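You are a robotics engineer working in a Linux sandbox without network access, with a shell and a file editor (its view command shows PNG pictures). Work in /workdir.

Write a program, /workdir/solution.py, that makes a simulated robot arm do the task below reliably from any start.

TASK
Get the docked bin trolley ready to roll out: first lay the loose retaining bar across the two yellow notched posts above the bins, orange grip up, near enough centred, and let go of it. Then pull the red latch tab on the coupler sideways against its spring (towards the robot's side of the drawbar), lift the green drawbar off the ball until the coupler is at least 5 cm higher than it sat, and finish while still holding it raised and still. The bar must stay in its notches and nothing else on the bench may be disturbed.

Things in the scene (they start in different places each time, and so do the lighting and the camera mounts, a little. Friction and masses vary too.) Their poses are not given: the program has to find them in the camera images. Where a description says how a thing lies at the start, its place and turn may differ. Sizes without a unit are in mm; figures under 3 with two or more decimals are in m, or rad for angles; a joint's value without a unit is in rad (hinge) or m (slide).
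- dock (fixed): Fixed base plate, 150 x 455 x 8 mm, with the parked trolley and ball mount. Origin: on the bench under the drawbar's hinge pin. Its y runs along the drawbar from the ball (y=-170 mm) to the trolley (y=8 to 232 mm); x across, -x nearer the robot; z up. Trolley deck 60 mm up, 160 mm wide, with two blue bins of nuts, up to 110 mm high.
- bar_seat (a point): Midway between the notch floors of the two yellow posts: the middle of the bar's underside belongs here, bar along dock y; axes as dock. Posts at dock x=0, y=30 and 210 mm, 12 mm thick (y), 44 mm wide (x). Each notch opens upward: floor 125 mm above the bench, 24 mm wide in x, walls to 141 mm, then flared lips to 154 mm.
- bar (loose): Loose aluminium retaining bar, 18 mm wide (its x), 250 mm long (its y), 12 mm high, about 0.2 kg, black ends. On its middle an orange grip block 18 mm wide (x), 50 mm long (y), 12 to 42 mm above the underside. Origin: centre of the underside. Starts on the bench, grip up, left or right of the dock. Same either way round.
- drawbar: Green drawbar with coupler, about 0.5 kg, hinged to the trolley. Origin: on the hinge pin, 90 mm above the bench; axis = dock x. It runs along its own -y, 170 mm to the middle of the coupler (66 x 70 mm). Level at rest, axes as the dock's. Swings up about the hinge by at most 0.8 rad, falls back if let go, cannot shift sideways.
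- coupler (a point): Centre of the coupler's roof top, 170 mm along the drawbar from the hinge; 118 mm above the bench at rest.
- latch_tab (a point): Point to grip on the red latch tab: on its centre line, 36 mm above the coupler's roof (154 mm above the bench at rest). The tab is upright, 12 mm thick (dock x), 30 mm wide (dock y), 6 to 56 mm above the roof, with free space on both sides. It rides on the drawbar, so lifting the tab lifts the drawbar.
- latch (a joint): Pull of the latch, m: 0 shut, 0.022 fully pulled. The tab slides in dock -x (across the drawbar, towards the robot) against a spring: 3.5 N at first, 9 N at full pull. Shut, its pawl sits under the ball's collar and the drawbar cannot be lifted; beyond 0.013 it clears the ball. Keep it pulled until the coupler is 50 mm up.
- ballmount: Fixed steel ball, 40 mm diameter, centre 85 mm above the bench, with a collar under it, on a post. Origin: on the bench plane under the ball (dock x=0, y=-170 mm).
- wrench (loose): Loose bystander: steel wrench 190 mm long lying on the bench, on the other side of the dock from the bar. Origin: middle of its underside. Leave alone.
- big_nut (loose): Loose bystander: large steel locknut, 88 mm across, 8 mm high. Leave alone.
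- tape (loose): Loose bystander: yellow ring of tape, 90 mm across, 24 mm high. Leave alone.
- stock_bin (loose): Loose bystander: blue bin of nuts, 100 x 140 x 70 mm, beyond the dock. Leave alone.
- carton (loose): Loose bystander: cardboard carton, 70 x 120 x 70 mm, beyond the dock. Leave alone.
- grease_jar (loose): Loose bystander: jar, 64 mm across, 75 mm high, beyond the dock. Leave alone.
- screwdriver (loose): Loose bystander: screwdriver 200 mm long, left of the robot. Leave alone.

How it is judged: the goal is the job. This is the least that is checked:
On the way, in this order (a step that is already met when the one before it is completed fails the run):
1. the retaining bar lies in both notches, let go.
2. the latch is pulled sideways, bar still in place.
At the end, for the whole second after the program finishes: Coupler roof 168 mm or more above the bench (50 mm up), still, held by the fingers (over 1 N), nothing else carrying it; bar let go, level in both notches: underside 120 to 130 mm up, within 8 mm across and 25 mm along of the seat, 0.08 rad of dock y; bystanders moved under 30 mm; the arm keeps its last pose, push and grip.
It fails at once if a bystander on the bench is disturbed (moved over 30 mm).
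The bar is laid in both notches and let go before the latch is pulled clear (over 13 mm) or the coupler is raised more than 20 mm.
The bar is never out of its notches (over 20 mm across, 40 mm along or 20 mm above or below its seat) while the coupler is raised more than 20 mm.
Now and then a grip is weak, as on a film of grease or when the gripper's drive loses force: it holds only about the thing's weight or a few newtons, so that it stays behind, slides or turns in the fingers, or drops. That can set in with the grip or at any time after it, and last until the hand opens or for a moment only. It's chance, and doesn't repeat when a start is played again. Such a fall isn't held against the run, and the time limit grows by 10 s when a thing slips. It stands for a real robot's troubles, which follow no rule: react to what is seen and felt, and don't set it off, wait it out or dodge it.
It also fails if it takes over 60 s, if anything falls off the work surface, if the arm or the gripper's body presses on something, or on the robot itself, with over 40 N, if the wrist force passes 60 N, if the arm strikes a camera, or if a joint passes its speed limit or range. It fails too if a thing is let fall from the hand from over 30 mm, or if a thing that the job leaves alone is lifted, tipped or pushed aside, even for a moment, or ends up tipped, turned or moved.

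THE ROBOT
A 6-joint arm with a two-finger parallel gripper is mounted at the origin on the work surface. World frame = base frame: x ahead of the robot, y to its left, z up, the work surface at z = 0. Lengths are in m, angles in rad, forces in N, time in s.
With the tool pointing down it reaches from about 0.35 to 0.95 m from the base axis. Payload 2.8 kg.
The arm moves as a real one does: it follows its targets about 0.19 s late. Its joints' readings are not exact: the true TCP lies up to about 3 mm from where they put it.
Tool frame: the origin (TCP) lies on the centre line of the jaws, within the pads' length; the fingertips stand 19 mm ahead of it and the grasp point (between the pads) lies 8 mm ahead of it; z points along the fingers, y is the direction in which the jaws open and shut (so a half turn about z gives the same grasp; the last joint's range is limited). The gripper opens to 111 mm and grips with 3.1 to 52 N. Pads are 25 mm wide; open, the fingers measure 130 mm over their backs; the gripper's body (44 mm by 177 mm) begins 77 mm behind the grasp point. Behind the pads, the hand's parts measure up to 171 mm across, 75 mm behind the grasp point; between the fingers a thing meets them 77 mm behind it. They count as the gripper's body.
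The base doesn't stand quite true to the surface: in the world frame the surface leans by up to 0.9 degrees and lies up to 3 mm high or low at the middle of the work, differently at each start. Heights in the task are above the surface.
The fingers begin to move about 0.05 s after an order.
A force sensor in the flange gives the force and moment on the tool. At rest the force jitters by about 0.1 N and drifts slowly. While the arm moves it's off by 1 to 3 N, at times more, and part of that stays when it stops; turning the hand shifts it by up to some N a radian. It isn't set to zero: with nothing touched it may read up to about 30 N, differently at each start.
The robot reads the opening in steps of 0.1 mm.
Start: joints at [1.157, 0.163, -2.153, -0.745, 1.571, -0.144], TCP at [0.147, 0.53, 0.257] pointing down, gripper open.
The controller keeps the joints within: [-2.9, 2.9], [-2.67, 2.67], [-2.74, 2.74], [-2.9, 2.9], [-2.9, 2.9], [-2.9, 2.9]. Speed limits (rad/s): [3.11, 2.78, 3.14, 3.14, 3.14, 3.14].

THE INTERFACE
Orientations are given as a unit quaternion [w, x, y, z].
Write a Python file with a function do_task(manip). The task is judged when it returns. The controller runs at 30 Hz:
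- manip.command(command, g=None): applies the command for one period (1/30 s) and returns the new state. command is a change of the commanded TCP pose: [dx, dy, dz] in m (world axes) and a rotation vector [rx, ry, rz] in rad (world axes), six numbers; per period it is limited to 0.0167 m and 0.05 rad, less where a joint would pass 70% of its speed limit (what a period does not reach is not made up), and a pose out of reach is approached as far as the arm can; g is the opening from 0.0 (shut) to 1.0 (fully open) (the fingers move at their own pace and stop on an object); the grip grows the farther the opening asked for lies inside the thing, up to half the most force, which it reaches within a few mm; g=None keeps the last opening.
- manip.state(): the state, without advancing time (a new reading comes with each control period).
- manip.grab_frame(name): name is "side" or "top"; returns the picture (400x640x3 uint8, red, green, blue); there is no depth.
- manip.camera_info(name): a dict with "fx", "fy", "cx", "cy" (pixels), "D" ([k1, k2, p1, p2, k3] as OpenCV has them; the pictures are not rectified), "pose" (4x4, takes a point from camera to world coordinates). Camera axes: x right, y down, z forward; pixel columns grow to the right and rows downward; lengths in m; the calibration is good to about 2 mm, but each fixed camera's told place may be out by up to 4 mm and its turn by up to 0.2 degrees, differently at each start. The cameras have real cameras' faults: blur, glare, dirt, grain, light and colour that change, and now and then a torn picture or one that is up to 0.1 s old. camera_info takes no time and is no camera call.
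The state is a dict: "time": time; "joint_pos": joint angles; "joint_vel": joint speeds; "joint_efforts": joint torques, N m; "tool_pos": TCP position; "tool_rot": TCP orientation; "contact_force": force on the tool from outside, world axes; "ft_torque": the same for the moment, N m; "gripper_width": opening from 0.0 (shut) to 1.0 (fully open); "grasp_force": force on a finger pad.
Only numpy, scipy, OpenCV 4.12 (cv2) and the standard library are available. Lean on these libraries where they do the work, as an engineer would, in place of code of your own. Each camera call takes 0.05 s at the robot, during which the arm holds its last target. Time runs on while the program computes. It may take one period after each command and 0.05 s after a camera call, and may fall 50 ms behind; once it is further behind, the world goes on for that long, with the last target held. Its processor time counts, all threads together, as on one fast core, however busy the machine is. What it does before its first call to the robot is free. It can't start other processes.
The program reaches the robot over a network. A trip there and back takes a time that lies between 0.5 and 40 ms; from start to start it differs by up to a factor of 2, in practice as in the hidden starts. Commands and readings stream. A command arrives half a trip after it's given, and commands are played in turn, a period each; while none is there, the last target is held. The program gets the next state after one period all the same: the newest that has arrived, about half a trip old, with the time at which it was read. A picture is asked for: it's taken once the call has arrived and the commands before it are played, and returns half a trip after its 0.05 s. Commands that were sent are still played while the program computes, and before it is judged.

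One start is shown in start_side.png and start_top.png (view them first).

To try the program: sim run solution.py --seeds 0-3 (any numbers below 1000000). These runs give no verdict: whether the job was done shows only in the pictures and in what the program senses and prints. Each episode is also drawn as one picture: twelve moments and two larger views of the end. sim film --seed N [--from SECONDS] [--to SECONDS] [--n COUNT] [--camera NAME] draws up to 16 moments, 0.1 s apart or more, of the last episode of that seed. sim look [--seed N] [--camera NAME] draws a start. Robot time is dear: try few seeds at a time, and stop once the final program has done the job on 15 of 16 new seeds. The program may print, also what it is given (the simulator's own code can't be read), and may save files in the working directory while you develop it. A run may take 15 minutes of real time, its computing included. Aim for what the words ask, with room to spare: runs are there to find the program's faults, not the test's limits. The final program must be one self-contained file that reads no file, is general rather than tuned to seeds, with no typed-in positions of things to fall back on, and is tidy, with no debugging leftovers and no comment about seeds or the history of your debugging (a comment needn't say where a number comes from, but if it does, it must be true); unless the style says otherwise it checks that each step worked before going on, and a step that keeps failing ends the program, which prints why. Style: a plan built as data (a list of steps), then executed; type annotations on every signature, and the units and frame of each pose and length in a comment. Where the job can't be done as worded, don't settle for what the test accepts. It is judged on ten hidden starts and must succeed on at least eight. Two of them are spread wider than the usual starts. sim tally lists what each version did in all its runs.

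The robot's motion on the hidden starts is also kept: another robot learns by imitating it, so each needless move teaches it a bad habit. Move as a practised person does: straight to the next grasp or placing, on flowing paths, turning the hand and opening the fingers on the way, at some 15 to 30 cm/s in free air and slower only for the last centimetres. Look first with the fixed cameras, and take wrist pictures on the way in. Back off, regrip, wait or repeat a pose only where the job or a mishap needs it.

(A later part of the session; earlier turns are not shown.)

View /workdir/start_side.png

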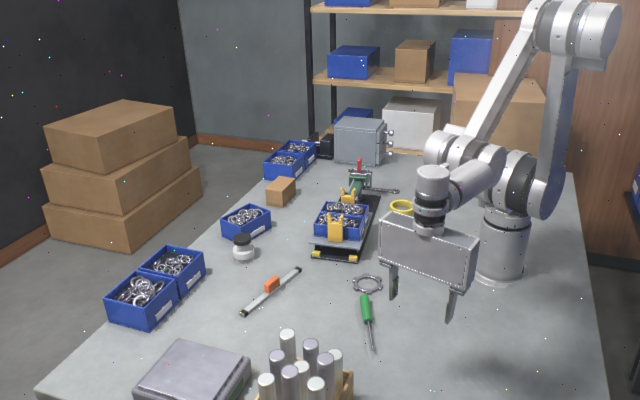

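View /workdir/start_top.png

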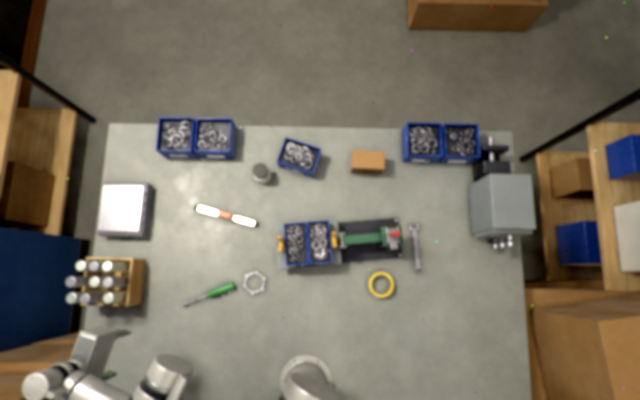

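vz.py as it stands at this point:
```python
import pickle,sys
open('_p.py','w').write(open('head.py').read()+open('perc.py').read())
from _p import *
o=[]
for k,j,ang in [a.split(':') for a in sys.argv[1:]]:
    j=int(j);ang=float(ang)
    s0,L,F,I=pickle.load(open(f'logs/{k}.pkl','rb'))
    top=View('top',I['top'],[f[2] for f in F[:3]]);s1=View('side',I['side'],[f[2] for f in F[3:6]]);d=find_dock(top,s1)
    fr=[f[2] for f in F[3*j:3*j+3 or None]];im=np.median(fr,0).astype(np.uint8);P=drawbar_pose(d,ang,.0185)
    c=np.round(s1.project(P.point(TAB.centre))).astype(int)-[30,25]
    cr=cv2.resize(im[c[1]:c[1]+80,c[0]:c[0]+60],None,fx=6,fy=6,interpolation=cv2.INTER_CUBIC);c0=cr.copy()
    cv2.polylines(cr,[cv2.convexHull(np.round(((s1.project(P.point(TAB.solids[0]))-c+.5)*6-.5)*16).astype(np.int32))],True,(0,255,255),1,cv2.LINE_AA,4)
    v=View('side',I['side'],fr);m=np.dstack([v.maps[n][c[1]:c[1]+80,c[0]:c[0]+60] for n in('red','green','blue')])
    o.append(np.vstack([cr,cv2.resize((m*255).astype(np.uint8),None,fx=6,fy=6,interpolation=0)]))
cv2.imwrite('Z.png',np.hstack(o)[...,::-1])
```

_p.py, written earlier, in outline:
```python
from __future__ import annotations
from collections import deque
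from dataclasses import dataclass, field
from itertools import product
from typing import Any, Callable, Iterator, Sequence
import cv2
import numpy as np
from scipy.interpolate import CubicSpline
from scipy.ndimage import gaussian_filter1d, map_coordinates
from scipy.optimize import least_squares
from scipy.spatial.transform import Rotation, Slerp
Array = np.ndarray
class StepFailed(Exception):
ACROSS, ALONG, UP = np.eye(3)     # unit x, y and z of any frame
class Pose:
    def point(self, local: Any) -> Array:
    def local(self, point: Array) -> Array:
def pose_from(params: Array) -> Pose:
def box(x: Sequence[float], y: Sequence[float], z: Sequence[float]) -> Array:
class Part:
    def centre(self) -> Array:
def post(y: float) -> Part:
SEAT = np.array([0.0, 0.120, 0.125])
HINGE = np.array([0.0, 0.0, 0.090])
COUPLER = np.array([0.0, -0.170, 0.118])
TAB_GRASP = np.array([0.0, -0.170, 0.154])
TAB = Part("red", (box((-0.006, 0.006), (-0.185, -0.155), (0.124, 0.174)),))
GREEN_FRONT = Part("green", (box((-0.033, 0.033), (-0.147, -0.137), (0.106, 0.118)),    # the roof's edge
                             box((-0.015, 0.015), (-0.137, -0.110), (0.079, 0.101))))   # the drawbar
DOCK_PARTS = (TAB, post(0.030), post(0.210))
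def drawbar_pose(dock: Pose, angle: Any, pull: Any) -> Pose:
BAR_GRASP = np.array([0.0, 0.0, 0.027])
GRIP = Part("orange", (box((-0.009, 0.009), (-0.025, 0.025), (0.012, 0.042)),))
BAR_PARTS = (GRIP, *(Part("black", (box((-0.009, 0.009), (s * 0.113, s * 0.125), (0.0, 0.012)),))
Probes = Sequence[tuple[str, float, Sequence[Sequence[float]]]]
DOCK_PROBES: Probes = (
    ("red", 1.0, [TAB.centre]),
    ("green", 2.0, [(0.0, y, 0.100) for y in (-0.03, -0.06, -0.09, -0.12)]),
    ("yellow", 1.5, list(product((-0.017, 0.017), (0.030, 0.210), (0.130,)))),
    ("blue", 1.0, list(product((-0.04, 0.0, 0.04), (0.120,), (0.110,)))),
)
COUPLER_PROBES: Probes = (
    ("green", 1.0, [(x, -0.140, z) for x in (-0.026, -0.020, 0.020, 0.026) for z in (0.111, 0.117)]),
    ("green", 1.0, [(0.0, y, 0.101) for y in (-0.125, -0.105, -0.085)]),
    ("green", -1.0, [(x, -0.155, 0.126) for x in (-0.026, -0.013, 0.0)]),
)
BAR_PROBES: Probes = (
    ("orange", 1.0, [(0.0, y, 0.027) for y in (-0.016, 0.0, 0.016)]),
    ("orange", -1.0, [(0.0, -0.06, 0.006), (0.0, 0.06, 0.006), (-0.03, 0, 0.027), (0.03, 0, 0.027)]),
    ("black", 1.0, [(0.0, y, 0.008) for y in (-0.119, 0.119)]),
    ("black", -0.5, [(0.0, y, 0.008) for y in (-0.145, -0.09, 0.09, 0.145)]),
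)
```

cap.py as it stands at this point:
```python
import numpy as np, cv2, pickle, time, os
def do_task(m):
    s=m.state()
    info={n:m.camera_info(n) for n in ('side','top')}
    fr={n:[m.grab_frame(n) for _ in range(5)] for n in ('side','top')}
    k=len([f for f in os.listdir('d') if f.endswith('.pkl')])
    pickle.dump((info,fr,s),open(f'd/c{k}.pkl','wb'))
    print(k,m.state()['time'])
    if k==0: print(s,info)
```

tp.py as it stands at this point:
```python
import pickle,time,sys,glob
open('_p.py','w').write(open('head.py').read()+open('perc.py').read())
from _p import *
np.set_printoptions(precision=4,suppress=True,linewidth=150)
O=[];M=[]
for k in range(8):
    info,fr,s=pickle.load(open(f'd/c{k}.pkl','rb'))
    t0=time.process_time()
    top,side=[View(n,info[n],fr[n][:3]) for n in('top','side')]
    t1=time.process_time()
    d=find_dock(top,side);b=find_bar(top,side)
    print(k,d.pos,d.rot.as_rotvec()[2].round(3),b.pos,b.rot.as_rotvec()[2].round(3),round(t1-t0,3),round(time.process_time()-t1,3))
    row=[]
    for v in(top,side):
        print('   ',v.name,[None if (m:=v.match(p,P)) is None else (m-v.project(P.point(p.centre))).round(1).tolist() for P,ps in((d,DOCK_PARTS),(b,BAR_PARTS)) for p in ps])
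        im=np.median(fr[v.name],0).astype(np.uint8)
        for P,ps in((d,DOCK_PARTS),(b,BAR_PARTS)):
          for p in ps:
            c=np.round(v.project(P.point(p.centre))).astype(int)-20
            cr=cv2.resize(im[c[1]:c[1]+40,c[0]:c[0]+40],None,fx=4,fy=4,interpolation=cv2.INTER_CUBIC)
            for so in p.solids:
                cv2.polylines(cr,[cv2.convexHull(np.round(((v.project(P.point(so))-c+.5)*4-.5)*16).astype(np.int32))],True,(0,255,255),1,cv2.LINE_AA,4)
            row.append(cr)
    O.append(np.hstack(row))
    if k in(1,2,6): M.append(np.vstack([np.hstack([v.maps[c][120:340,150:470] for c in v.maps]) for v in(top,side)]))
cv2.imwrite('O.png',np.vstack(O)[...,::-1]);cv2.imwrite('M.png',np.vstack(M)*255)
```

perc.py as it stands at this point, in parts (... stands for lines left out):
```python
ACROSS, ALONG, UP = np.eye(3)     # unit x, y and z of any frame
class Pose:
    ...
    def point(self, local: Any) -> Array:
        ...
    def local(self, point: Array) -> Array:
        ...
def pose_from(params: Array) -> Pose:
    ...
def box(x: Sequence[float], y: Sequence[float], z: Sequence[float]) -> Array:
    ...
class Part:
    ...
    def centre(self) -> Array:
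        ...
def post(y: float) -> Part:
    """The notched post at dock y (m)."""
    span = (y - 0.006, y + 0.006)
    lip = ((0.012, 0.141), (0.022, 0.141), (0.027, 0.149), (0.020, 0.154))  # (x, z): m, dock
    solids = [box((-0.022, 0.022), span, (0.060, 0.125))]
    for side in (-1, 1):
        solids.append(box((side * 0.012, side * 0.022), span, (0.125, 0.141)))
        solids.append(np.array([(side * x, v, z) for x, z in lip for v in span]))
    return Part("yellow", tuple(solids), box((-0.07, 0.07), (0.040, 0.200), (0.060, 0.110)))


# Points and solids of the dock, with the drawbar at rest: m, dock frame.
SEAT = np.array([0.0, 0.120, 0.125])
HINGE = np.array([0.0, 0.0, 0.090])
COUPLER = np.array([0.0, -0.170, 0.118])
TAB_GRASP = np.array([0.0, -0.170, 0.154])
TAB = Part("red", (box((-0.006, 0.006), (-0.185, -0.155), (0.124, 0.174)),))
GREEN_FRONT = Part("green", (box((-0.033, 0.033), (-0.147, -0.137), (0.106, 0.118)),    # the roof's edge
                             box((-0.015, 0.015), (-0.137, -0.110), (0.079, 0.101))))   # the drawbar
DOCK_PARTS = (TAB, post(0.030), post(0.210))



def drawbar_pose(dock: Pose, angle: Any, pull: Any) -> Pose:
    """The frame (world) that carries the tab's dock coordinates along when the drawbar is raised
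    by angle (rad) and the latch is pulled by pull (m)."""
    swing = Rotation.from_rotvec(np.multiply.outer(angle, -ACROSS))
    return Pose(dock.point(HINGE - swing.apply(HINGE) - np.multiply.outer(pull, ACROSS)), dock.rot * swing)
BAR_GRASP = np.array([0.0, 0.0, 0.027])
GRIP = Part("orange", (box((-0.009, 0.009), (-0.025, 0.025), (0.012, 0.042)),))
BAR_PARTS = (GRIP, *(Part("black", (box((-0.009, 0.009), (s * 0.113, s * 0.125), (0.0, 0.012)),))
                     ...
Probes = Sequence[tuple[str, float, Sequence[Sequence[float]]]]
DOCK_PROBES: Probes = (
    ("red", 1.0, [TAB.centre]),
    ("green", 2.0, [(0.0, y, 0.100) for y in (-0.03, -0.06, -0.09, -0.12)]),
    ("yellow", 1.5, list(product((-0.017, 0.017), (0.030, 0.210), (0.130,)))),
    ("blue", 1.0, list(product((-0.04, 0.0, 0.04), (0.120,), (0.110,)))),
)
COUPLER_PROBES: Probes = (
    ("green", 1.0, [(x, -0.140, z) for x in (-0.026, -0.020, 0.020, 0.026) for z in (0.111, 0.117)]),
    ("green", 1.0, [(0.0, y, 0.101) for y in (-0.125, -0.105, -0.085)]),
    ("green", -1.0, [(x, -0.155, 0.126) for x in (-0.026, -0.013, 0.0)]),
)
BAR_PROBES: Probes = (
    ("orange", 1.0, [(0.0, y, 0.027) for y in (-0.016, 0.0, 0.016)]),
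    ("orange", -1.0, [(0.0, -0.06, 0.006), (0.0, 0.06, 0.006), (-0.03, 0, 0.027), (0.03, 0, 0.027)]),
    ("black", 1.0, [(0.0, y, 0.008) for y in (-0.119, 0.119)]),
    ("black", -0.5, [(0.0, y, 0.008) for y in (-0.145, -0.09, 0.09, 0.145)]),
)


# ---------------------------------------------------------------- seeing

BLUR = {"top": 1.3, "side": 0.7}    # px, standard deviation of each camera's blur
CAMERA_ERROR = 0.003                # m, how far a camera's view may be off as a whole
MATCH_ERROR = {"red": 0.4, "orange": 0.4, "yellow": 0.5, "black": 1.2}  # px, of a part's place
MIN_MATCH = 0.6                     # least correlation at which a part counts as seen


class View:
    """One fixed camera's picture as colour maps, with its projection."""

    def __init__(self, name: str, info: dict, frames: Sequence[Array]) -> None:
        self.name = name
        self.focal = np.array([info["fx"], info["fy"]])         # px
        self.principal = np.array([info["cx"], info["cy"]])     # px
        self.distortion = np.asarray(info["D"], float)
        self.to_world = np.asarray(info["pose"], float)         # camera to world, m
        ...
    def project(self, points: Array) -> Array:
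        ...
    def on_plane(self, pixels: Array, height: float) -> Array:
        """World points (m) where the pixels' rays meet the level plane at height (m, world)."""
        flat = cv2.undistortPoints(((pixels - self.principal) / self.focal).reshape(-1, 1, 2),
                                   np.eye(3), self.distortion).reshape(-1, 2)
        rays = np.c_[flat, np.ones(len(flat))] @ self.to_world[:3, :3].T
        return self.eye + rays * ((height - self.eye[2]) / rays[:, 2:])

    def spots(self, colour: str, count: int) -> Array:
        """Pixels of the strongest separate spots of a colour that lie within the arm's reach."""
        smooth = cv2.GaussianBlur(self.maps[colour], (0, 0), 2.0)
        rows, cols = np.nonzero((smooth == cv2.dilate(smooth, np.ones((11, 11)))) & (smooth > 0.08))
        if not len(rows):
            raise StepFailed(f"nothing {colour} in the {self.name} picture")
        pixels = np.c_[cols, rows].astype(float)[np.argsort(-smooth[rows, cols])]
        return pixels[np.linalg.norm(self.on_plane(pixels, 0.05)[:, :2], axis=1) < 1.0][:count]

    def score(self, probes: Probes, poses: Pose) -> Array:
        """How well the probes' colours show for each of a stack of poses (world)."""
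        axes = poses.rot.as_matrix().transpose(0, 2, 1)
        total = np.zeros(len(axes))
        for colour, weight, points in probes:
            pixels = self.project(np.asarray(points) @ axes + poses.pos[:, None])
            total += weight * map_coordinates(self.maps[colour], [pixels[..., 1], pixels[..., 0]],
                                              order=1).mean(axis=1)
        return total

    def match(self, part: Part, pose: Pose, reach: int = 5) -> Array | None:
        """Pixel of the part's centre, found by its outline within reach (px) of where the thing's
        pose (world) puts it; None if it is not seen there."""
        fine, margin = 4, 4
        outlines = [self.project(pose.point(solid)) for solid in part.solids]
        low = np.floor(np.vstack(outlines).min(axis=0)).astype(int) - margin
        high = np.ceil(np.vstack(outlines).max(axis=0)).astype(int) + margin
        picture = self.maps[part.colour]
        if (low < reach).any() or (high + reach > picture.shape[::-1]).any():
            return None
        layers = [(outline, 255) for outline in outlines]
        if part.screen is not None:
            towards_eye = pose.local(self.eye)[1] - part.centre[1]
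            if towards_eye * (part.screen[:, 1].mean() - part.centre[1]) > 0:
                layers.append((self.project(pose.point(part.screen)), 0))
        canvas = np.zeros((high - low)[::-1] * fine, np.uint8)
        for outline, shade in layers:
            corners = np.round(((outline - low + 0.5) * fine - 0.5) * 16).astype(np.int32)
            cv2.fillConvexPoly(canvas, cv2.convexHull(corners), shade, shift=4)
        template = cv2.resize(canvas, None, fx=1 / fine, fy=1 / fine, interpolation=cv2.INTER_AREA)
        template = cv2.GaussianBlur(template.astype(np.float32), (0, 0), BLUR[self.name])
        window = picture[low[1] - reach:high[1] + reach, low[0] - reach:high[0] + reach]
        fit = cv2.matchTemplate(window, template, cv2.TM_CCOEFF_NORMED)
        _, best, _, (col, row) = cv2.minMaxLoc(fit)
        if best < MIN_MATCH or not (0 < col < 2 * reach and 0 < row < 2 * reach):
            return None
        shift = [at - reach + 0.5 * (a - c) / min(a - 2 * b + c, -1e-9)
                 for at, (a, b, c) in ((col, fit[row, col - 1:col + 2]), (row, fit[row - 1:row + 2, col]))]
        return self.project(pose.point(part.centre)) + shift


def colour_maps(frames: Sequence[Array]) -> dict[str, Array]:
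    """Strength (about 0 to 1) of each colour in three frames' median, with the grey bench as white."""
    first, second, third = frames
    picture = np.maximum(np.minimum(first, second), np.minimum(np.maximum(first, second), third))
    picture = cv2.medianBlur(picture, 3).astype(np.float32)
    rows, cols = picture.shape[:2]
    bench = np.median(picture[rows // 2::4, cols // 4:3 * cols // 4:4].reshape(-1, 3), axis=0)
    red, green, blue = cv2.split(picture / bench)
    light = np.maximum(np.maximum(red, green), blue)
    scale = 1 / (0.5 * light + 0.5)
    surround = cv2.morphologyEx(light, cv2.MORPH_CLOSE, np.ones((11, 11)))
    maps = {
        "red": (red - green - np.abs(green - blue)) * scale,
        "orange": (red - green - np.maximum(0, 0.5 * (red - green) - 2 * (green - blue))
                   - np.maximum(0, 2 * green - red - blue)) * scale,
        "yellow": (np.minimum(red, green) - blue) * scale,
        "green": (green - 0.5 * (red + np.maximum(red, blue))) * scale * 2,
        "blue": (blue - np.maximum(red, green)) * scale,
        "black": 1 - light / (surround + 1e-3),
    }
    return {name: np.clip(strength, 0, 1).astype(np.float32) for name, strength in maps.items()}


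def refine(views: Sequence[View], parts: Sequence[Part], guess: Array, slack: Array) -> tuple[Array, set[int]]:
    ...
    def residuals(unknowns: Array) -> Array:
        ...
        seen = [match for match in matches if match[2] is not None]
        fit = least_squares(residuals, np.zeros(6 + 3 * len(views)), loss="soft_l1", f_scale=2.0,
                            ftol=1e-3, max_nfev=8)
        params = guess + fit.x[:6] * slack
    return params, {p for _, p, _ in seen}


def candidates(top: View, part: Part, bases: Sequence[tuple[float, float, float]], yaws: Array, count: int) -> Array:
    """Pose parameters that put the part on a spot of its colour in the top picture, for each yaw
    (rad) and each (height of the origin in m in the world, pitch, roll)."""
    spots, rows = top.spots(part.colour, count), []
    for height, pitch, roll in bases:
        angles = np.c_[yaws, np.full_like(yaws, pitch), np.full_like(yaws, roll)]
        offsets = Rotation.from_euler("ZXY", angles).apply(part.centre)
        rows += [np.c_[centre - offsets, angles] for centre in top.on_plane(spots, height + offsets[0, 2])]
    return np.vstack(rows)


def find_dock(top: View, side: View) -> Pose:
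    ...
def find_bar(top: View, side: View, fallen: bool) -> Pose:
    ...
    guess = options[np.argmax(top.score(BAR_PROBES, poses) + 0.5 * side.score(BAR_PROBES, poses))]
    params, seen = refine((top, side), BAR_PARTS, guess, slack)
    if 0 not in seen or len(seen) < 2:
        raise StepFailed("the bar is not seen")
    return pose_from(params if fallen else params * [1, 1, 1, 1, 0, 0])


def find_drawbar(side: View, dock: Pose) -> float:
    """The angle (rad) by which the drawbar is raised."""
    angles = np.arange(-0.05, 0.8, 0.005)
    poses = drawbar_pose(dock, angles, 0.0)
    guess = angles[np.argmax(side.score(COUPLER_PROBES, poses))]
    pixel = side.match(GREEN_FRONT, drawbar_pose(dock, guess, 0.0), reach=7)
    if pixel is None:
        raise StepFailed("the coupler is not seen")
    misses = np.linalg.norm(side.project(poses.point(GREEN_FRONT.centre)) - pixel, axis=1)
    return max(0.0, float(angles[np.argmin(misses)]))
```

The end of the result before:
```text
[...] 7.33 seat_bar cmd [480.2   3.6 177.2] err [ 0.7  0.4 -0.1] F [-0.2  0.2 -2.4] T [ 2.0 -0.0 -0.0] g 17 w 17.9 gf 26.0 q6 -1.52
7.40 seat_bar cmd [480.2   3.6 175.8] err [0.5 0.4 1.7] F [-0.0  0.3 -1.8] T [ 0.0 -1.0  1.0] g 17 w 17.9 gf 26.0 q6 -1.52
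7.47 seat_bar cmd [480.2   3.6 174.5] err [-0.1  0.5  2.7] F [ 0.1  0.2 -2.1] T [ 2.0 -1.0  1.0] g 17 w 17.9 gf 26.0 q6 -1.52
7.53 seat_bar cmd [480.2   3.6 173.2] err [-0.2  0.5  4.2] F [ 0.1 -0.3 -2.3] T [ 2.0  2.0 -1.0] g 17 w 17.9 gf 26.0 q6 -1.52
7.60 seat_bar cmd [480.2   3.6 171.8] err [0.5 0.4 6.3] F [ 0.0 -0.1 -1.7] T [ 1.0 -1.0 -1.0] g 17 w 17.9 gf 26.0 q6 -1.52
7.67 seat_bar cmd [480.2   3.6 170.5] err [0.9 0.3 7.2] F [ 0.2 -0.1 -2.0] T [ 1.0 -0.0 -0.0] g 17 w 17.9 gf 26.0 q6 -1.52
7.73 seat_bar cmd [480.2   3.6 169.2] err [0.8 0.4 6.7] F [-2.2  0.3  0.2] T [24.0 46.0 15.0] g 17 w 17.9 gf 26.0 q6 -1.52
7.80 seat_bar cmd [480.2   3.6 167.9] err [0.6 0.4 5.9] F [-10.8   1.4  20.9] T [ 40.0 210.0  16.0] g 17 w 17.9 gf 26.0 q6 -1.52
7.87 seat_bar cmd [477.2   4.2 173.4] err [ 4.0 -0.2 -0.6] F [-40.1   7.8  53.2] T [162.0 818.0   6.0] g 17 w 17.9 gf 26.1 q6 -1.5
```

```bash
cd /workdir; cat > exp.py <<'E'

def do_task(m):
    job=Job(Arm(m));a=job.arm;survey(job);reach_bar(job);a.hold(.3,.021)
    def sw(ws):
        o=[]
        for w in ws: a.hold(.2,w/1e3); o.append(f"{w:.1f}:{a.gap*1e3:.1f}/{a.state['grasp_force']:.1f}")
        print(' '.join(o))
    sw([18.5,18,17.8,17.6,17.4,17.2,17,16.5,16,15.5,15,14,13,10,0]);sw([10,14,15,16,17,17.4,17.6,17.8,17.9,18,18.1,18.3,18.6,17.5,17,16,17,17.5])
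E
cat head.py perc.py mot.py job.py exp.py > e1.py; sim run e1.py --seeds 1 | grep -v picture; python3 vz.py 6506:3:.46; python3 - <<'E'
import pickle
from _p import *
s0,L,F,I=pickle.load(open('logs/9642.pkl','rb'))
top=View('top',I['top'],[f[2] for f in F[:3]]);side=View('side',I['side'],[f[2] for f in F[3:6]])
o=candidates(top, GRIP, [(0.,0.,0.)], np.arange(0, np.pi, 0.04), 8);P=pose_from(o);sc=top.score(BAR_PROBES,P)+.5*side.score(BAR_PROBES,P);print(o[sc.argmax()],sc.max(),top.spots('orange',8))
g=lambda m:np.dstack([m*255]*3).astype(np.uint8)
cv2.imwrite('Y.png',np.vstack([np.hstack([F[0][2],g(top.maps['orange']),g(top.maps['black'])]),np.hstack([F[3][2],g(side.maps['orange']),g(side.maps['black'])])])[...,::-1])
E
```

View /workdir/Z.png

View /workdir/Y.png

```text
seed 1: ran (11.02 s)
  peaks (forces smoothed over 0.04 s; joint_speed as a share of its limit): {'wrist_N': 2.18, 'joint_speed': 0.52}
  printed:
    DBG dock [ 0.49  -0.029  0.001] 0.14 bar [0.457 0.366 0.001] 0.88
    18.5:18.7/0.2 18.0:18.1/3.5 17.8:18.1/9.0 17.6:18.0/15.5 17.4:18.0/22.4 17.2:18.0/6.8 17.0:18.0/6.8 16.5:18.0/6.8 16.0:18.0/6.8 15.5:18.0/6.8 15.0:18.0/6.8 14.0:18.0/6.8 13.0:18.0/6.8 10.0:18.0/6.8 0.0:18.0/6.8
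    10.0:18.0/6.8 14.0:18.0/6.8 15.0:18.0/6.8 16.0:18.0/6.8 17.0:18.0/6.8 17.4:18.0/6.8 17.6:18.0/6.8 17.8:18.0/7.5 17.9:18.0/3.9 18.0:18.1/0.4 18.1:18.1/0.1 18.3:18.3/0.1 18.6:18.6/0.1 17.5:18.0/18.7 17.0:17.9/26.0 16.0:17.9/26.0 17.0:17.9/26.0 17.5:18.0/18.7
1 run
[ 1.28743574e-01 -8.03089620e-01 -9.02056208e-17  1.44000000e+00
  0.00000000e+00  0.00000000e+00] 0.44799328222870827 [[549. 395.]
 [545. 378.]
 [541. 341.]
 [537. 293.]
 [543. 354.]
 [544. 295.]
 [593. 386.]
 [547. 317.]]
```

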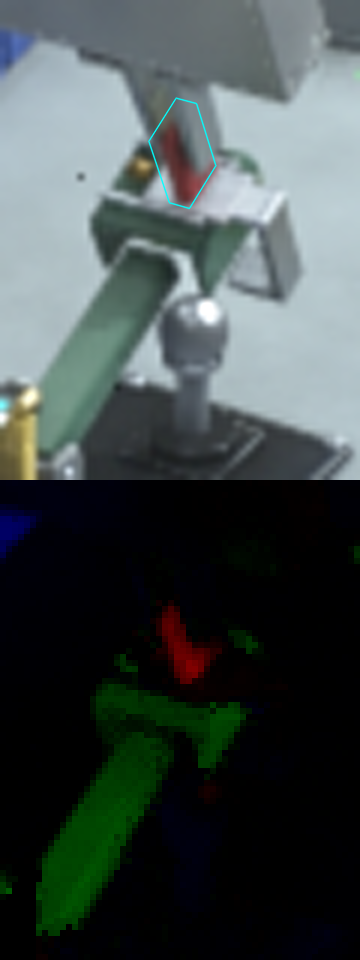

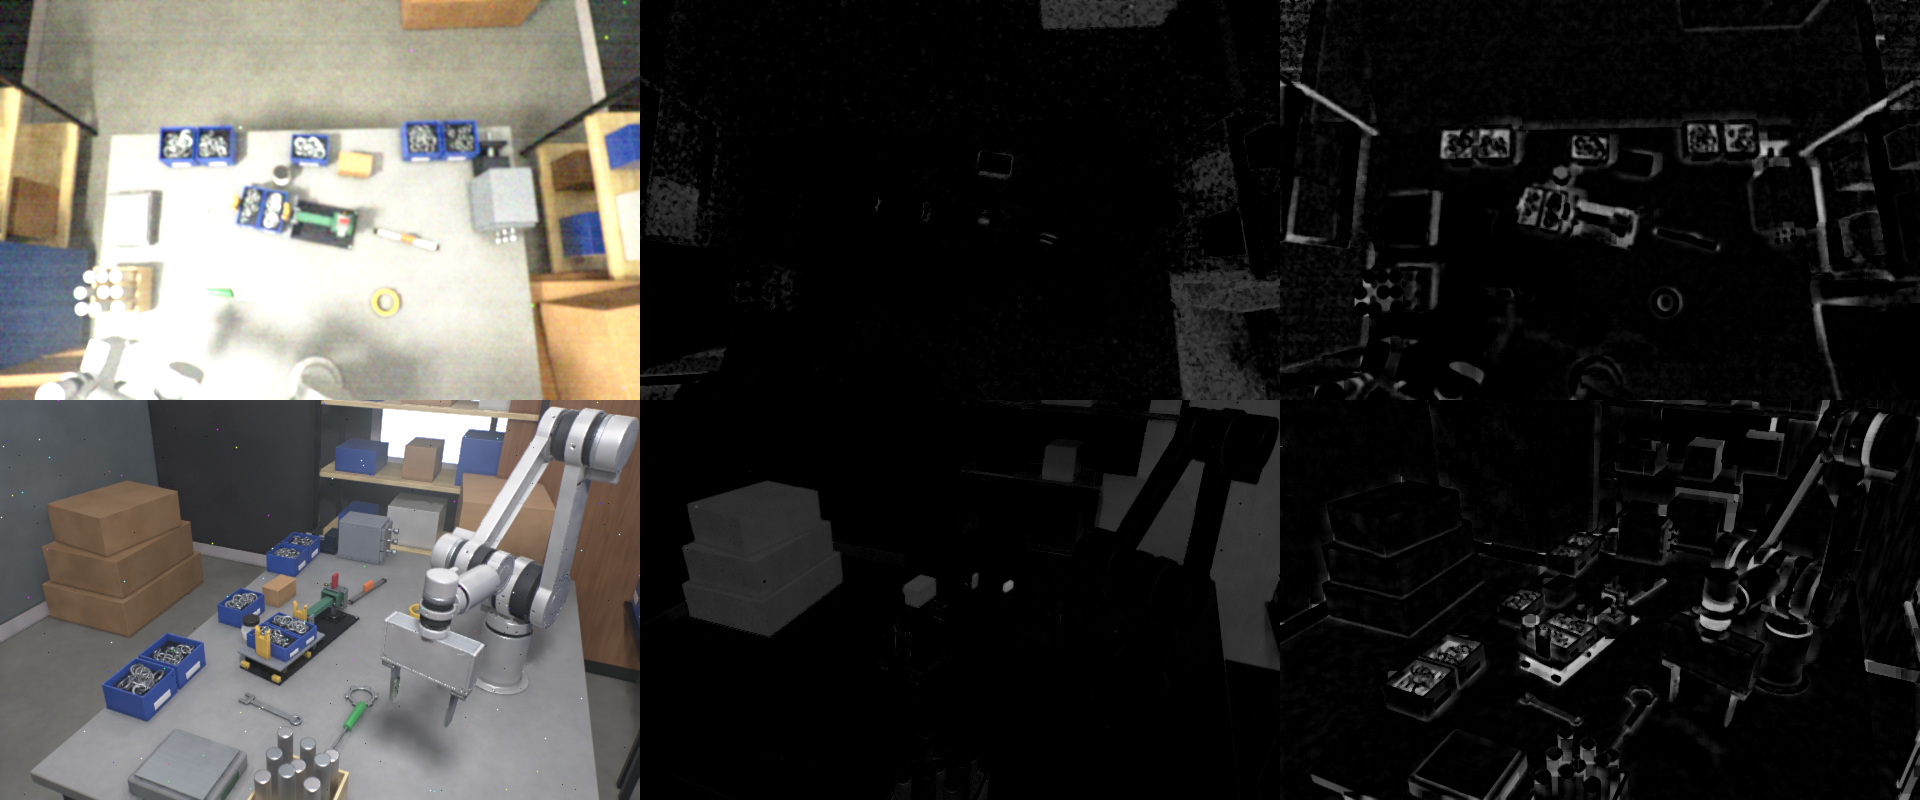

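```bash
cd /workdir; cat > cap.py <<'E'
import pickle
def do_task(m):
    info={n:m.camera_info(n) for n in ('side','top')}
    fr={n:[m.grab_frame(n) for _ in range(3)] for n in ('side','top')}
    k='%04d'%(int(abs(info['top']['pose'][0,3])*1e7)%10000)
    pickle.dump((info,fr,0),open(f'd/k{k}.pkl','wb'));print(k)
E
sim run cap.py --seeds 8-39 | grep -v peaks | grep -v printed | paste - - | awk '{printf "%s%s ",$2,$NF}'
python3 - <<'E'
s=open('perc.py').read()
def rep(a,b,new):
    global s
    i=s.index(a);j=s.index(b,i+1);s=s[:i]+new+s[j:]
rep("    def spots(","    def score(",'''    def spots(self, colour: str, heights: Sequence[float], count: int) -> Array:
        """World points (m), one at each of the heights (m, world), behind each of the strongest
        small spots of a colour within the arm's reach."""
        smooth = cv2.GaussianBlur(self.maps[colour], (0, 0), 2.0)
        smooth -= cv2.morphologyEx(smooth, cv2.MORPH_OPEN, np.ones((17, 17)))
        rows, cols = np.nonzero((smooth == cv2.dilate(smooth, np.ones((11, 11)))) & (smooth > 0.04))
        if not len(rows):
            return np.empty((0, 3))
        pixels = np.c_[cols, rows].astype(float)[np.argsort(-smooth[rows, cols])]
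        points = np.stack([self.on_plane(pixels, height) for height in heights], axis=1)
        ahead = (points[:, 0, 0] > 0.1) & (np.linalg.norm(points[:, 0, :2], axis=1) < 1.0)
        return points[ahead][:count].reshape(-1, 3)

    def strength(self, colour: str, points: Array) -> Array:
        """The colour's strength where world points (m) show."""
        pixels = self.project(points)
        return map_coordinates(self.maps[colour], [pixels[..., 1], pixels[..., 0]], order=1)

''')
rep("        total = np.zeros(len(axes))","    def match(",'''        return sum(weight * self.strength(colour, np.asarray(points) @ axes + poses.pos[:, None]).mean(axis=1)
                   for colour, weight, points in probes)

''')
rep("    maps = {","    return {name",'''    orange = red - green - np.maximum(0, 0.5 * (red - green) - 2 * (green - blue))
    orange -= np.maximum(0, 2 * green - red - blue)
    overexposed = np.clip((picture[..., 0] - 235) / 15, 0, 1)       # clipped red makes orange look yellow
    maps = {
        "red": (red - green - np.abs(green - blue)) * scale,
        "orange": np.maximum(orange, 0.7 * overexposed * (red - blue)) * scale,
        "yellow": (np.minimum(red, green) - blue) * scale,
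        "green": 4 * (green - 0.5 * (red + np.maximum(red, blue))) / (light + 0.15),
        "blue": (blue - np.maximum(red, green)) * scale,
        "black": 1 - light / (surround + 1e-3),
    }
''')
rep("def candidates(","def find_drawbar",'''def search(views: Sequence[View], parts: Sequence[Part], probes: Probes, centres: Array,
           angles: Array, slack: Array, least_seen: int) -> Array | None:
    """Pose parameters (see pose_from) of a thing whose first part is at about one of the centres
    (m, world), turned by about one of the rows of angles (rad). slack is as for refine. None unless
    that part is seen, and least_seen parts in all."""
    if not len(centres):
        return None
    offsets = Rotation.from_euler("ZXY", angles).apply(parts[0].centre)
    options = np.stack([np.c_[centre - offsets, angles] for centre in centres])
    poses = pose_from(options.reshape(-1, 6))
    scores = sum(TRUST[view.name] * view.score(probes, poses) for view in views).reshape(len(centres), -1)
    print('DBG2',np.sort(scores.max(1))[::-1][:5].round(2),end=' ')
    for best in np.argsort(-scores.max(axis=1))[:2]:
        params, seen = refine(views, parts, options[best, np.argmax(scores[best])], slack)
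        if 0 in seen and len(seen) >= least_seen:
            return params
    return None


def find_dock(views: Sequence[View]) -> Pose:
    """The dock's pose (world), with the drawbar at rest."""
    centres = np.vstack([view.spots("red", [TAB.centre[2]], 5) for view in views])
    angles = np.outer(np.arange(-np.pi, np.pi, 0.02), (1, 0, 0))
    params = search(views, DOCK_PARTS, DOCK_PROBES, centres, angles, ON_BENCH, 3)
    if params is None:
        raise StepFailed("the dock is not seen")
    return pose_from(params * (1, 1, 1, 1, 0, 0))


def find_bar(views: Sequence[View]) -> Pose:
    """The pose (world) of the bar standing on the bench."""
    centres = np.vstack([view.spots("orange", [GRIP.centre[2]], 10) for view in views])
    angles = np.outer(np.arange(0, np.pi, 0.03), (1, 0, 0))
    params = search(views, BAR_PARTS, BAR_PROBES, centres, angles, ON_BENCH, 2)
    if params is None:
        raise StepFailed("the bar is not seen")
    return pose_from(params * (1, 1, 1, 1, 0, 0))


def find_fallen_bar(top: View, side: View) -> Pose | None:
    """The bar's pose (world) however it has come to rest, or None if it is not seen."""
    heights = np.arange(0.009, 0.19, 0.009)     # m, world, of the grip's centre
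    centres = top.spots("orange", heights, 8)
    agreement = top.strength("orange", centres) * (side.strength("orange", centres) + 0.05)
    on_bench = centres[centres[:, 2] < 0.03][:9]
    centres = np.vstack([centres[np.argsort(-agreement)[:8]], on_bench])
    angles = np.array(list(product(np.arange(0, np.pi, 0.05), np.arange(-0.7, 0.71, 0.1), (0.0, -1.57, 1.57))))
    params = search((top, side), BAR_PARTS, BAR_PROBES, centres, angles, ANY_WAY, 2)
    return None if params is None else pose_from(params)


''')
s=s.replace('''MIN_MATCH =''','''TRUST = {"top": 1.0, "side": 0.6}   # weights in the coarse search: more is hidden from the side
MIN_MATCH =''').replace('''

class View:''','''
# How far a fit may stray from the coarse search: x, y, z (m, world), yaw, pitch, roll (rad).
ON_BENCH = np.array([0.05, 0.05, 0.002, 0.2, 0.005, 0.005])
ANY_WAY = np.array([0.05, 0.05, 0.010, 0.2, 0.100, 0.300])


class View:''')
s=s.replace('''def find_drawbar(side: View, dock: Pose) -> float:
    """The angle (rad) by which the drawbar is raised."""''','''def find_drawbar(side: View, dock: Pose) -> float | None:
    """The angle (rad) by which the drawbar is raised, or None if the coupler is not seen."""''').replace('''        raise StepFailed("the coupler is not seen")''','''        return None''')
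rep("GREEN_FRONT =","DOCK_PARTS =",'''GREEN_FRONT = Part("green", (box((-0.033, 0.033), (-0.147, -0.137), (0.106, 0.118)),    # the roof's edge
                             box((-0.033, -0.029), (-0.155, -0.137), (0.085, 0.118)),   # the near cheek
                             box((0.029, 0.033), (-0.147, -0.137), (0.085, 0.118)),     # the far cheek
                             box((-0.015, 0.015), (-0.137, -0.090), (0.079, 0.101))))   # the drawbar
''')
open('perc.py','w').write(s)
E
cat > tp.py <<'E'
import pickle,time,sys,glob
open('_p.py','w').write(open('head.py').read()+open('perc.py').read().replace("        if best < MIN_MATCH","        self.q=best\n        if best < MIN_MATCH"))
from _p import *
np.set_printoptions(precision=3,suppress=True,linewidth=150)
O=[]
for k in sorted(glob.glob('d/*.pkl')):
    info,fr,s=pickle.load(open(k,'rb'))
    V=top,side=[View(n,info[n],fr[n][:3]) for n in('top','side')]
    try: d=find_dock(V);b=find_bar(V)
    except StepFailed as e: print(k,'FAIL',e);continue
    q=[]
    for v in V:
        for P,ps in((d,DOCK_PARTS),(b,BAR_PARTS)):
            for p in ps: v.match(p,P);q.append(int(v.q*100))
    side.principal+=np.mean([m-side.project(d.point(p.centre)) for p in DOCK_PARTS if (m:=side.match(p,d)) is not None],0)
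    a=find_drawbar(side,d)
    print(k[2:7],d.pos[:2],d.rot.as_rotvec()[2].round(2),d.local(b.pos)[:2],q,a and round(a,3),int(side.q*100))
    im=np.median(fr['top'],0).astype(np.uint8)
    for P,pts in((d,[TAB.centre,SEAT+[0,.09,0]]),(b,[p.centre for p in BAR_PARTS])):
        for p in pts: cv2.circle(im,tuple(np.round(top.project(P.point(p))).astype(int)),6,(255,0,255))
    O.append(im[150:320,160:480])
O+=[O[0]*0]*(-len(O)%6)
cv2.imwrite('O.png',np.vstack([np.hstack(O[i:i+6]) for i in range(0,len(O),6)])[...,::-1])
E
python3 tp.py | sed 's/DBG2//g'
```

View /workdir/O.png

```text
8:6506 9:9642 10:7373 11:7477 12:3693 13:4640 14:8359 15:0234 16:3745 17:0991 18:3988 19:9432 20:1378 21:7064 22:4594 23:4233 24:2954 25:8210 26:5940 27:0690 28:4298 29:3885 30:5043 31:0061 32:0321 33:1403 34:0459 35:7280 36:0146 37:6190 38:4761 39:8614 runrun  [4.86 3.02 1.12 0.58 0.57]  [1.32 0.72 0.6  0.51 0.51] c0.pk [ 0.608 -0.094] 0.16 [0.028 0.416] [95, 95, 93, 94, 80, 93, 95, 88, 96, 95, 72, 76] 0.025 82
 [5.47 5.24 1.01 0.88 0.84]  [1.25 0.83 0.62 0.56 0.52] c1.pk [ 0.461 -0.115] -0.2 [-0.027  0.488] [94, 96, 95, 92, 77, 93, 93, 95, 94, 96, 86, 77] 0.005 73
 [4.84 3.62 1.37 0.83 0.6 ]  [1.2  0.87 0.53 0.48 0.43] c2.pk [0.457 0.032] -0.08 [-0.06  -0.358] [98, 96, 95, 98, 91, 87, 95, 96, 97, 96, 52, 6] 0.005 81
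 [5.66 4.12 0.71 0.67 0.45]  [1.4  1.05 0.51 0.48 0.42] c3.pk [ 0.49  -0.029] 0.14 [0.02  0.395] [97, 98, 96, 99, 93, 85, 95, 94, 97, 93, 79, 77] 0.01 82
 [5.72 4.37 2.24 0.98 0.66]  [1.18 0.67 0.63 0.53 0.43] c4.pk [0.562 0.069] -0.05 [-0.021 -0.409] [98, 94, 94, 98, 89, 83, 95, 96, 97, 94, 72, 64] 0.005 78
 [5.01 2.96 1.   0.86 0.76]  [1.32 1.32 0.65 0.58 0.58] c5.pk [0.578 0.14 ] 0.17 [-0.122 -0.443] [98, 95, 96, 97, 92, 87, 94, 94, 96, 94, 59, 69] 0.01 80
 [4.74 3.18 1.07 0.52 0.5 ]  [1.18 0.64 0.63 0.6  0.57] c6.pk [ 0.446 -0.038] -0.02 [ 0.076 -0.357] [93, 93, 95, 98, 90, 83, 87, 91, 95, 58, 74, 55] 0.02 82
 [4.44 3.79 0.83 0.66 0.64]  [1.21 1.19 0.74 0.59 0.51] c7.pk [0.54  0.007] 0.17 [-0.161 -0.278] [94, 93, 93, 97, 85, 78, 92, 93, 96, 95, 75, 38] 0.015 80
 [4.58 2.5  0.81 0.75 0.64]  [1.15 1.09 0.48 0.46 0.43] k0061 [ 0.634 -0.112] -0.02 [-0.002  0.399] [94, 96, 97, 98, 92, 90, 93, 90, 95, 94, 88, 83] 0.02 79
 [4.34 2.59 1.14 0.62 0.55]  [1.33 0.91 0.51 0.49 0.46] k0146 [ 0.49 -0.01] 0.0 [-0.035 -0.36 ] [96, 96, 96, 99, 85, 89, 92, 94, 94, 96, 75, 78] 0.02 80
 [4.08 1.91 0.62 0.46 0.42]  [0.83 0.63 0.55 0.53 0.49] k0234 [0.529 0.147] -0.23 [ 0.086 -0.667] [96, 95, 98, 95, 76, 89, 85, 95, 95, 96, 78, 58] 0.0 69
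 [5.46 5.38 1.58 0.93 0.91]  [1.56 1.49 0.62 0.5  0.44] k0321 [0.476 0.131] -0.09 [ 0.018 -0.498] [93, 91, 94, 98, 89, 89, 92, 95, 94, 95, 42, 72] 0.005 78
 [4.89 4.79 1.65 0.66 0.62]  [1.06 1.04 0.66 0.6  0.42] k0459 [0.561 0.053] -0.05 [-0.052 -0.351] [95, 91, 98, 96, 77, 78, 87, 90, 90, 92, 44, 75] 0.0 77
 [5.18 3.23 1.45 1.3  0.98]  [1.3  1.25 0.53 0.51 0.49] k0690 [0.586 0.078] -0.09 [-0.204  0.232] [93, 92, 96, 95, 64, 68, 90, 90, 94, 94, 46, 66] 0.0 75
 [5.25 5.12 0.55 0.47 0.38]  [1.01 0.62 0.49 0.48 0.44] k0991 [ 0.52  -0.004] -0.07 [-0.132 -0.449] [97, 97, 94, 98, 88, 90, 94, 95, 96, 84, 75, 29] 0.0 75
 [4.88 2.78 0.66 0.53]  [1.   0.55 0.46 0.46 0.45] k1378 [0.482 0.013] 0.01 [-0.045 -0.548] [94, 95, 97, 98, 93, 85, 91, 93, 96, 97, 78, 30] 0.03 81
 [4.96 4.93 0.87 0.67 0.67]  [1.52 1.03 0.68 0.55 0.51] k1403 [ 0.583 -0.09 ] -0.12 [-0.164  0.507] [96, 95, 95, 98, 92, 77, 95, 95, 96, 91, 73, 66] 0.015 74
 [5.43 4.42 2.13 1.05 1.01]  [1.65 1.43 0.76 0.68 0.65] k2954 [0.416 0.042] 0.15 [ 0.086 -0.478] [95, 95, 95, 98, 88, 91, 87, 95, 96, 95, 86, 83] 0.005 80
 [4.3  2.75 0.71 0.65 0.61]  [1.4  1.22 0.63 0.57 0.55] k3693 [ 0.631 -0.053] -0.16 [-0.057  0.365] [89, 92, 97, 97, 89, 60, 87, 92, 95, 94, 85, 46] 0.0 74
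 [3.86 2.01 1.02 0.83 0.69]  [0.65 0.56 0.54 0.53 0.5 ] k3745 [ 0.488 -0.039] 0.07 [-0.039 -0.33 ] [95, 95, 98, 91, 84, 92, 91, 92, 96, 94, 35, 82] 0.015 79
 [4.98 4.18 0.92 0.81 0.71]  [1.26 1.13 0.58 0.57 0.54] k3885 [ 0.43  -0.106] -0.11 [-0.003  0.578] [93, 95, 96, 96, 79, 79, 92, 95, 95, 85, 79, 44] 0.03 78
 [3.83 3.47 0.85 0.7  0.62]  [1.31 0.64 0.56 0.37 0.35] k3988 [0.461 0.021] -0.24 [-0.054  0.454] [94, 95, 94, 99, 90, 86, 90, 91, 96, 94, 74, 55] 0.0 72
 [4.75 2.73 1.28 0.79 0.76]  [1.3  1.25 0.65 0.51 0.5 ] k4233 [ 0.618 -0.016] -0.19 [-0.207  0.458] [90, 94, 95, 98, 92, 91, 88, 86, 93, 81, 55, 55] 0.02 74
 [4.99 2.65 1.28 0.81 0.78]  [1.3  0.73 0.73 0.72 0.72] k4298 [0.603 0.084] -0.22 [ 0.073 -0.465] [97, 94, 98, 94, 70, 85, 90, 94, 93, 93, 40, 52] 0.0 79
 [5.02 4.7  0.66 0.51 0.44]  [1.35 0.95 0.62 0.49 0.49] k4594 [ 0.618 -0.132] 0.11 [-0.14  0.47] [94, 94, 92, 98, 89, 92, 94, 91, 96, 95, 85, 84] 0.01 84
 [4.93 4.56 1.41 0.76 0.64]  [1.42 1.38 0.56 0.54 0.49] k4640 [0.52  0.065] -0.01 [-0.044 -0.455] [95, 91, 93, 98, 91, 90, 92, 95, 96, 95, 70, 67] 0.005 80
 [4.45 2.26 1.16 0.66 0.62]  [1.28 1.26 0.54 0.52 0.48] k4761 [ 0.6   -0.032] 0.19 [-0.104 -0.352] [89, 91, 97, 96, 77, 92, 88, 93, 92, 93, 71, 86] 0.02 84
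 [3.79 1.9  0.57 0.55 0.47]  [1.13 0.75 0.62 0.61 0.57] k5043 [0.462 0.1  ] 0.05 [-0.02  -0.562] [97, 93, 97, 93, 91, 78, 87, 91, 92, 92, 50, 67] 0.02 78
 [4.07 3.15 1.46 0.61 0.59]  [1.   0.77 0.48 0.47 0.46] k5940 [0.473 0.034] 0.11 [-0.049 -0.358] [96, 96, 95, 98, 84, 90, 89, 92, 95, 93, 32, 83] 0.025 81
 [5.2  4.21 0.71 0.56 0.52]  [1.39 0.61 0.54 0.4  0.39] k6190 [0.477 0.035] -0.13 [ 0.091 -0.552] [97, 95, 92, 98, 91, 92, 95, 96, 95, 97, 93, 79] 0.035 75
 [6.03 5.73 3.4  0.9  0.64]  [1.66 0.79 0.76 0.67 0.62] k6506 [0.552 0.113] -0.19 [ 0.076 -0.393] [97, 93, 98, 97, 84, 90, 91, 95, 94, 81, 80, 69] 0.01 72
 [4.6  3.08 1.24 0.6  0.57]  [1.14 1.04 0.55 0.5  0.48] k7064 [0.532 0.074] 0.11 [0.086 0.345] [96, 92, 93, 98, 81, 89, 90, 92, 95, 94, 78, 90] 0.03 81
 [4.56 2.95 0.81 0.56 0.5 ]  [1.28 0.7  0.49 0.48 0.46] k7280 [0.534 0.082] 0.22 [-0.185 -0.565] [98, 91, 95, 97, 89, 85, 88, 93, 96, 94, 75, 75] 0.01 82
 [5.28 4.95 0.63 0.61 0.56]  [1.15 1.13 0.51 0.48 0.43] k7373 [0.539 0.003] -0.17 [-0.127  0.385] [97, 95, 95, 98, 95, 91, 95, 96, 96, 91, 85, 45] 0.005 76
 [3.53 2.65 1.83 0.58 0.52]  [0.68 0.6  0.35 0.34 0.34] k7477 [0.503 0.048] -0.23 [ 0.15 -0.35] [93, 94, 97, 97, 75, 92, 87, 95, 93, 81, 78, 82] 0.02 74
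 [3.96 3.78 0.84 0.64 0.62]  [1.44 1.4  0.47 0.46 0.46] k8210 [ 0.527 -0.14 ] -0.06 [-0.006  0.477] [91, 90, 94, 98, 91, 91, 93, 94, 96, 90, 47, 80] 0.02 79
 [3.51 1.76 0.74 0.38 0.37]  [1.23 0.93 0.45 0.43 0.43] k8359 [0.603 0.035] 0.18 [-0.143 -0.463] [90, 92, 97, 96, 86, 89, 89, 93, 94, 92, 84, 82] 0.005 76
 [4.05 2.22 1.3  0.59 0.48]  [0.79 0.78 0.44 0.44 0.42] k8614 [0.473 0.058] -0.1 [-0.033 -0.391] [95, 93, 97, 92, 84, 85, 87, 92, 88, 93, 37, 76] 0.0 77
 [4.28 2.13 0.93 0.69 0.68]  [1.55 0.6  0.57 0.5  0.49] k9432 [ 0.567 -0.04 ] 0.03 [-0.088  0.461] [94, 94, 97, 97, 87, 89, 92, 94, 94, 92, 69, 63] 0.0 84
 [4.35 4.25 1.41 0.61 0.54]  [0.93 0.72 0.59 0.56 0.55] k9642 [0.595 0.063] -0.21 [-0.002 -0.418] [96, 93, 91, 90, 93, 89, 93, 95, 96, 97, 75, 67] 0.02 76
```

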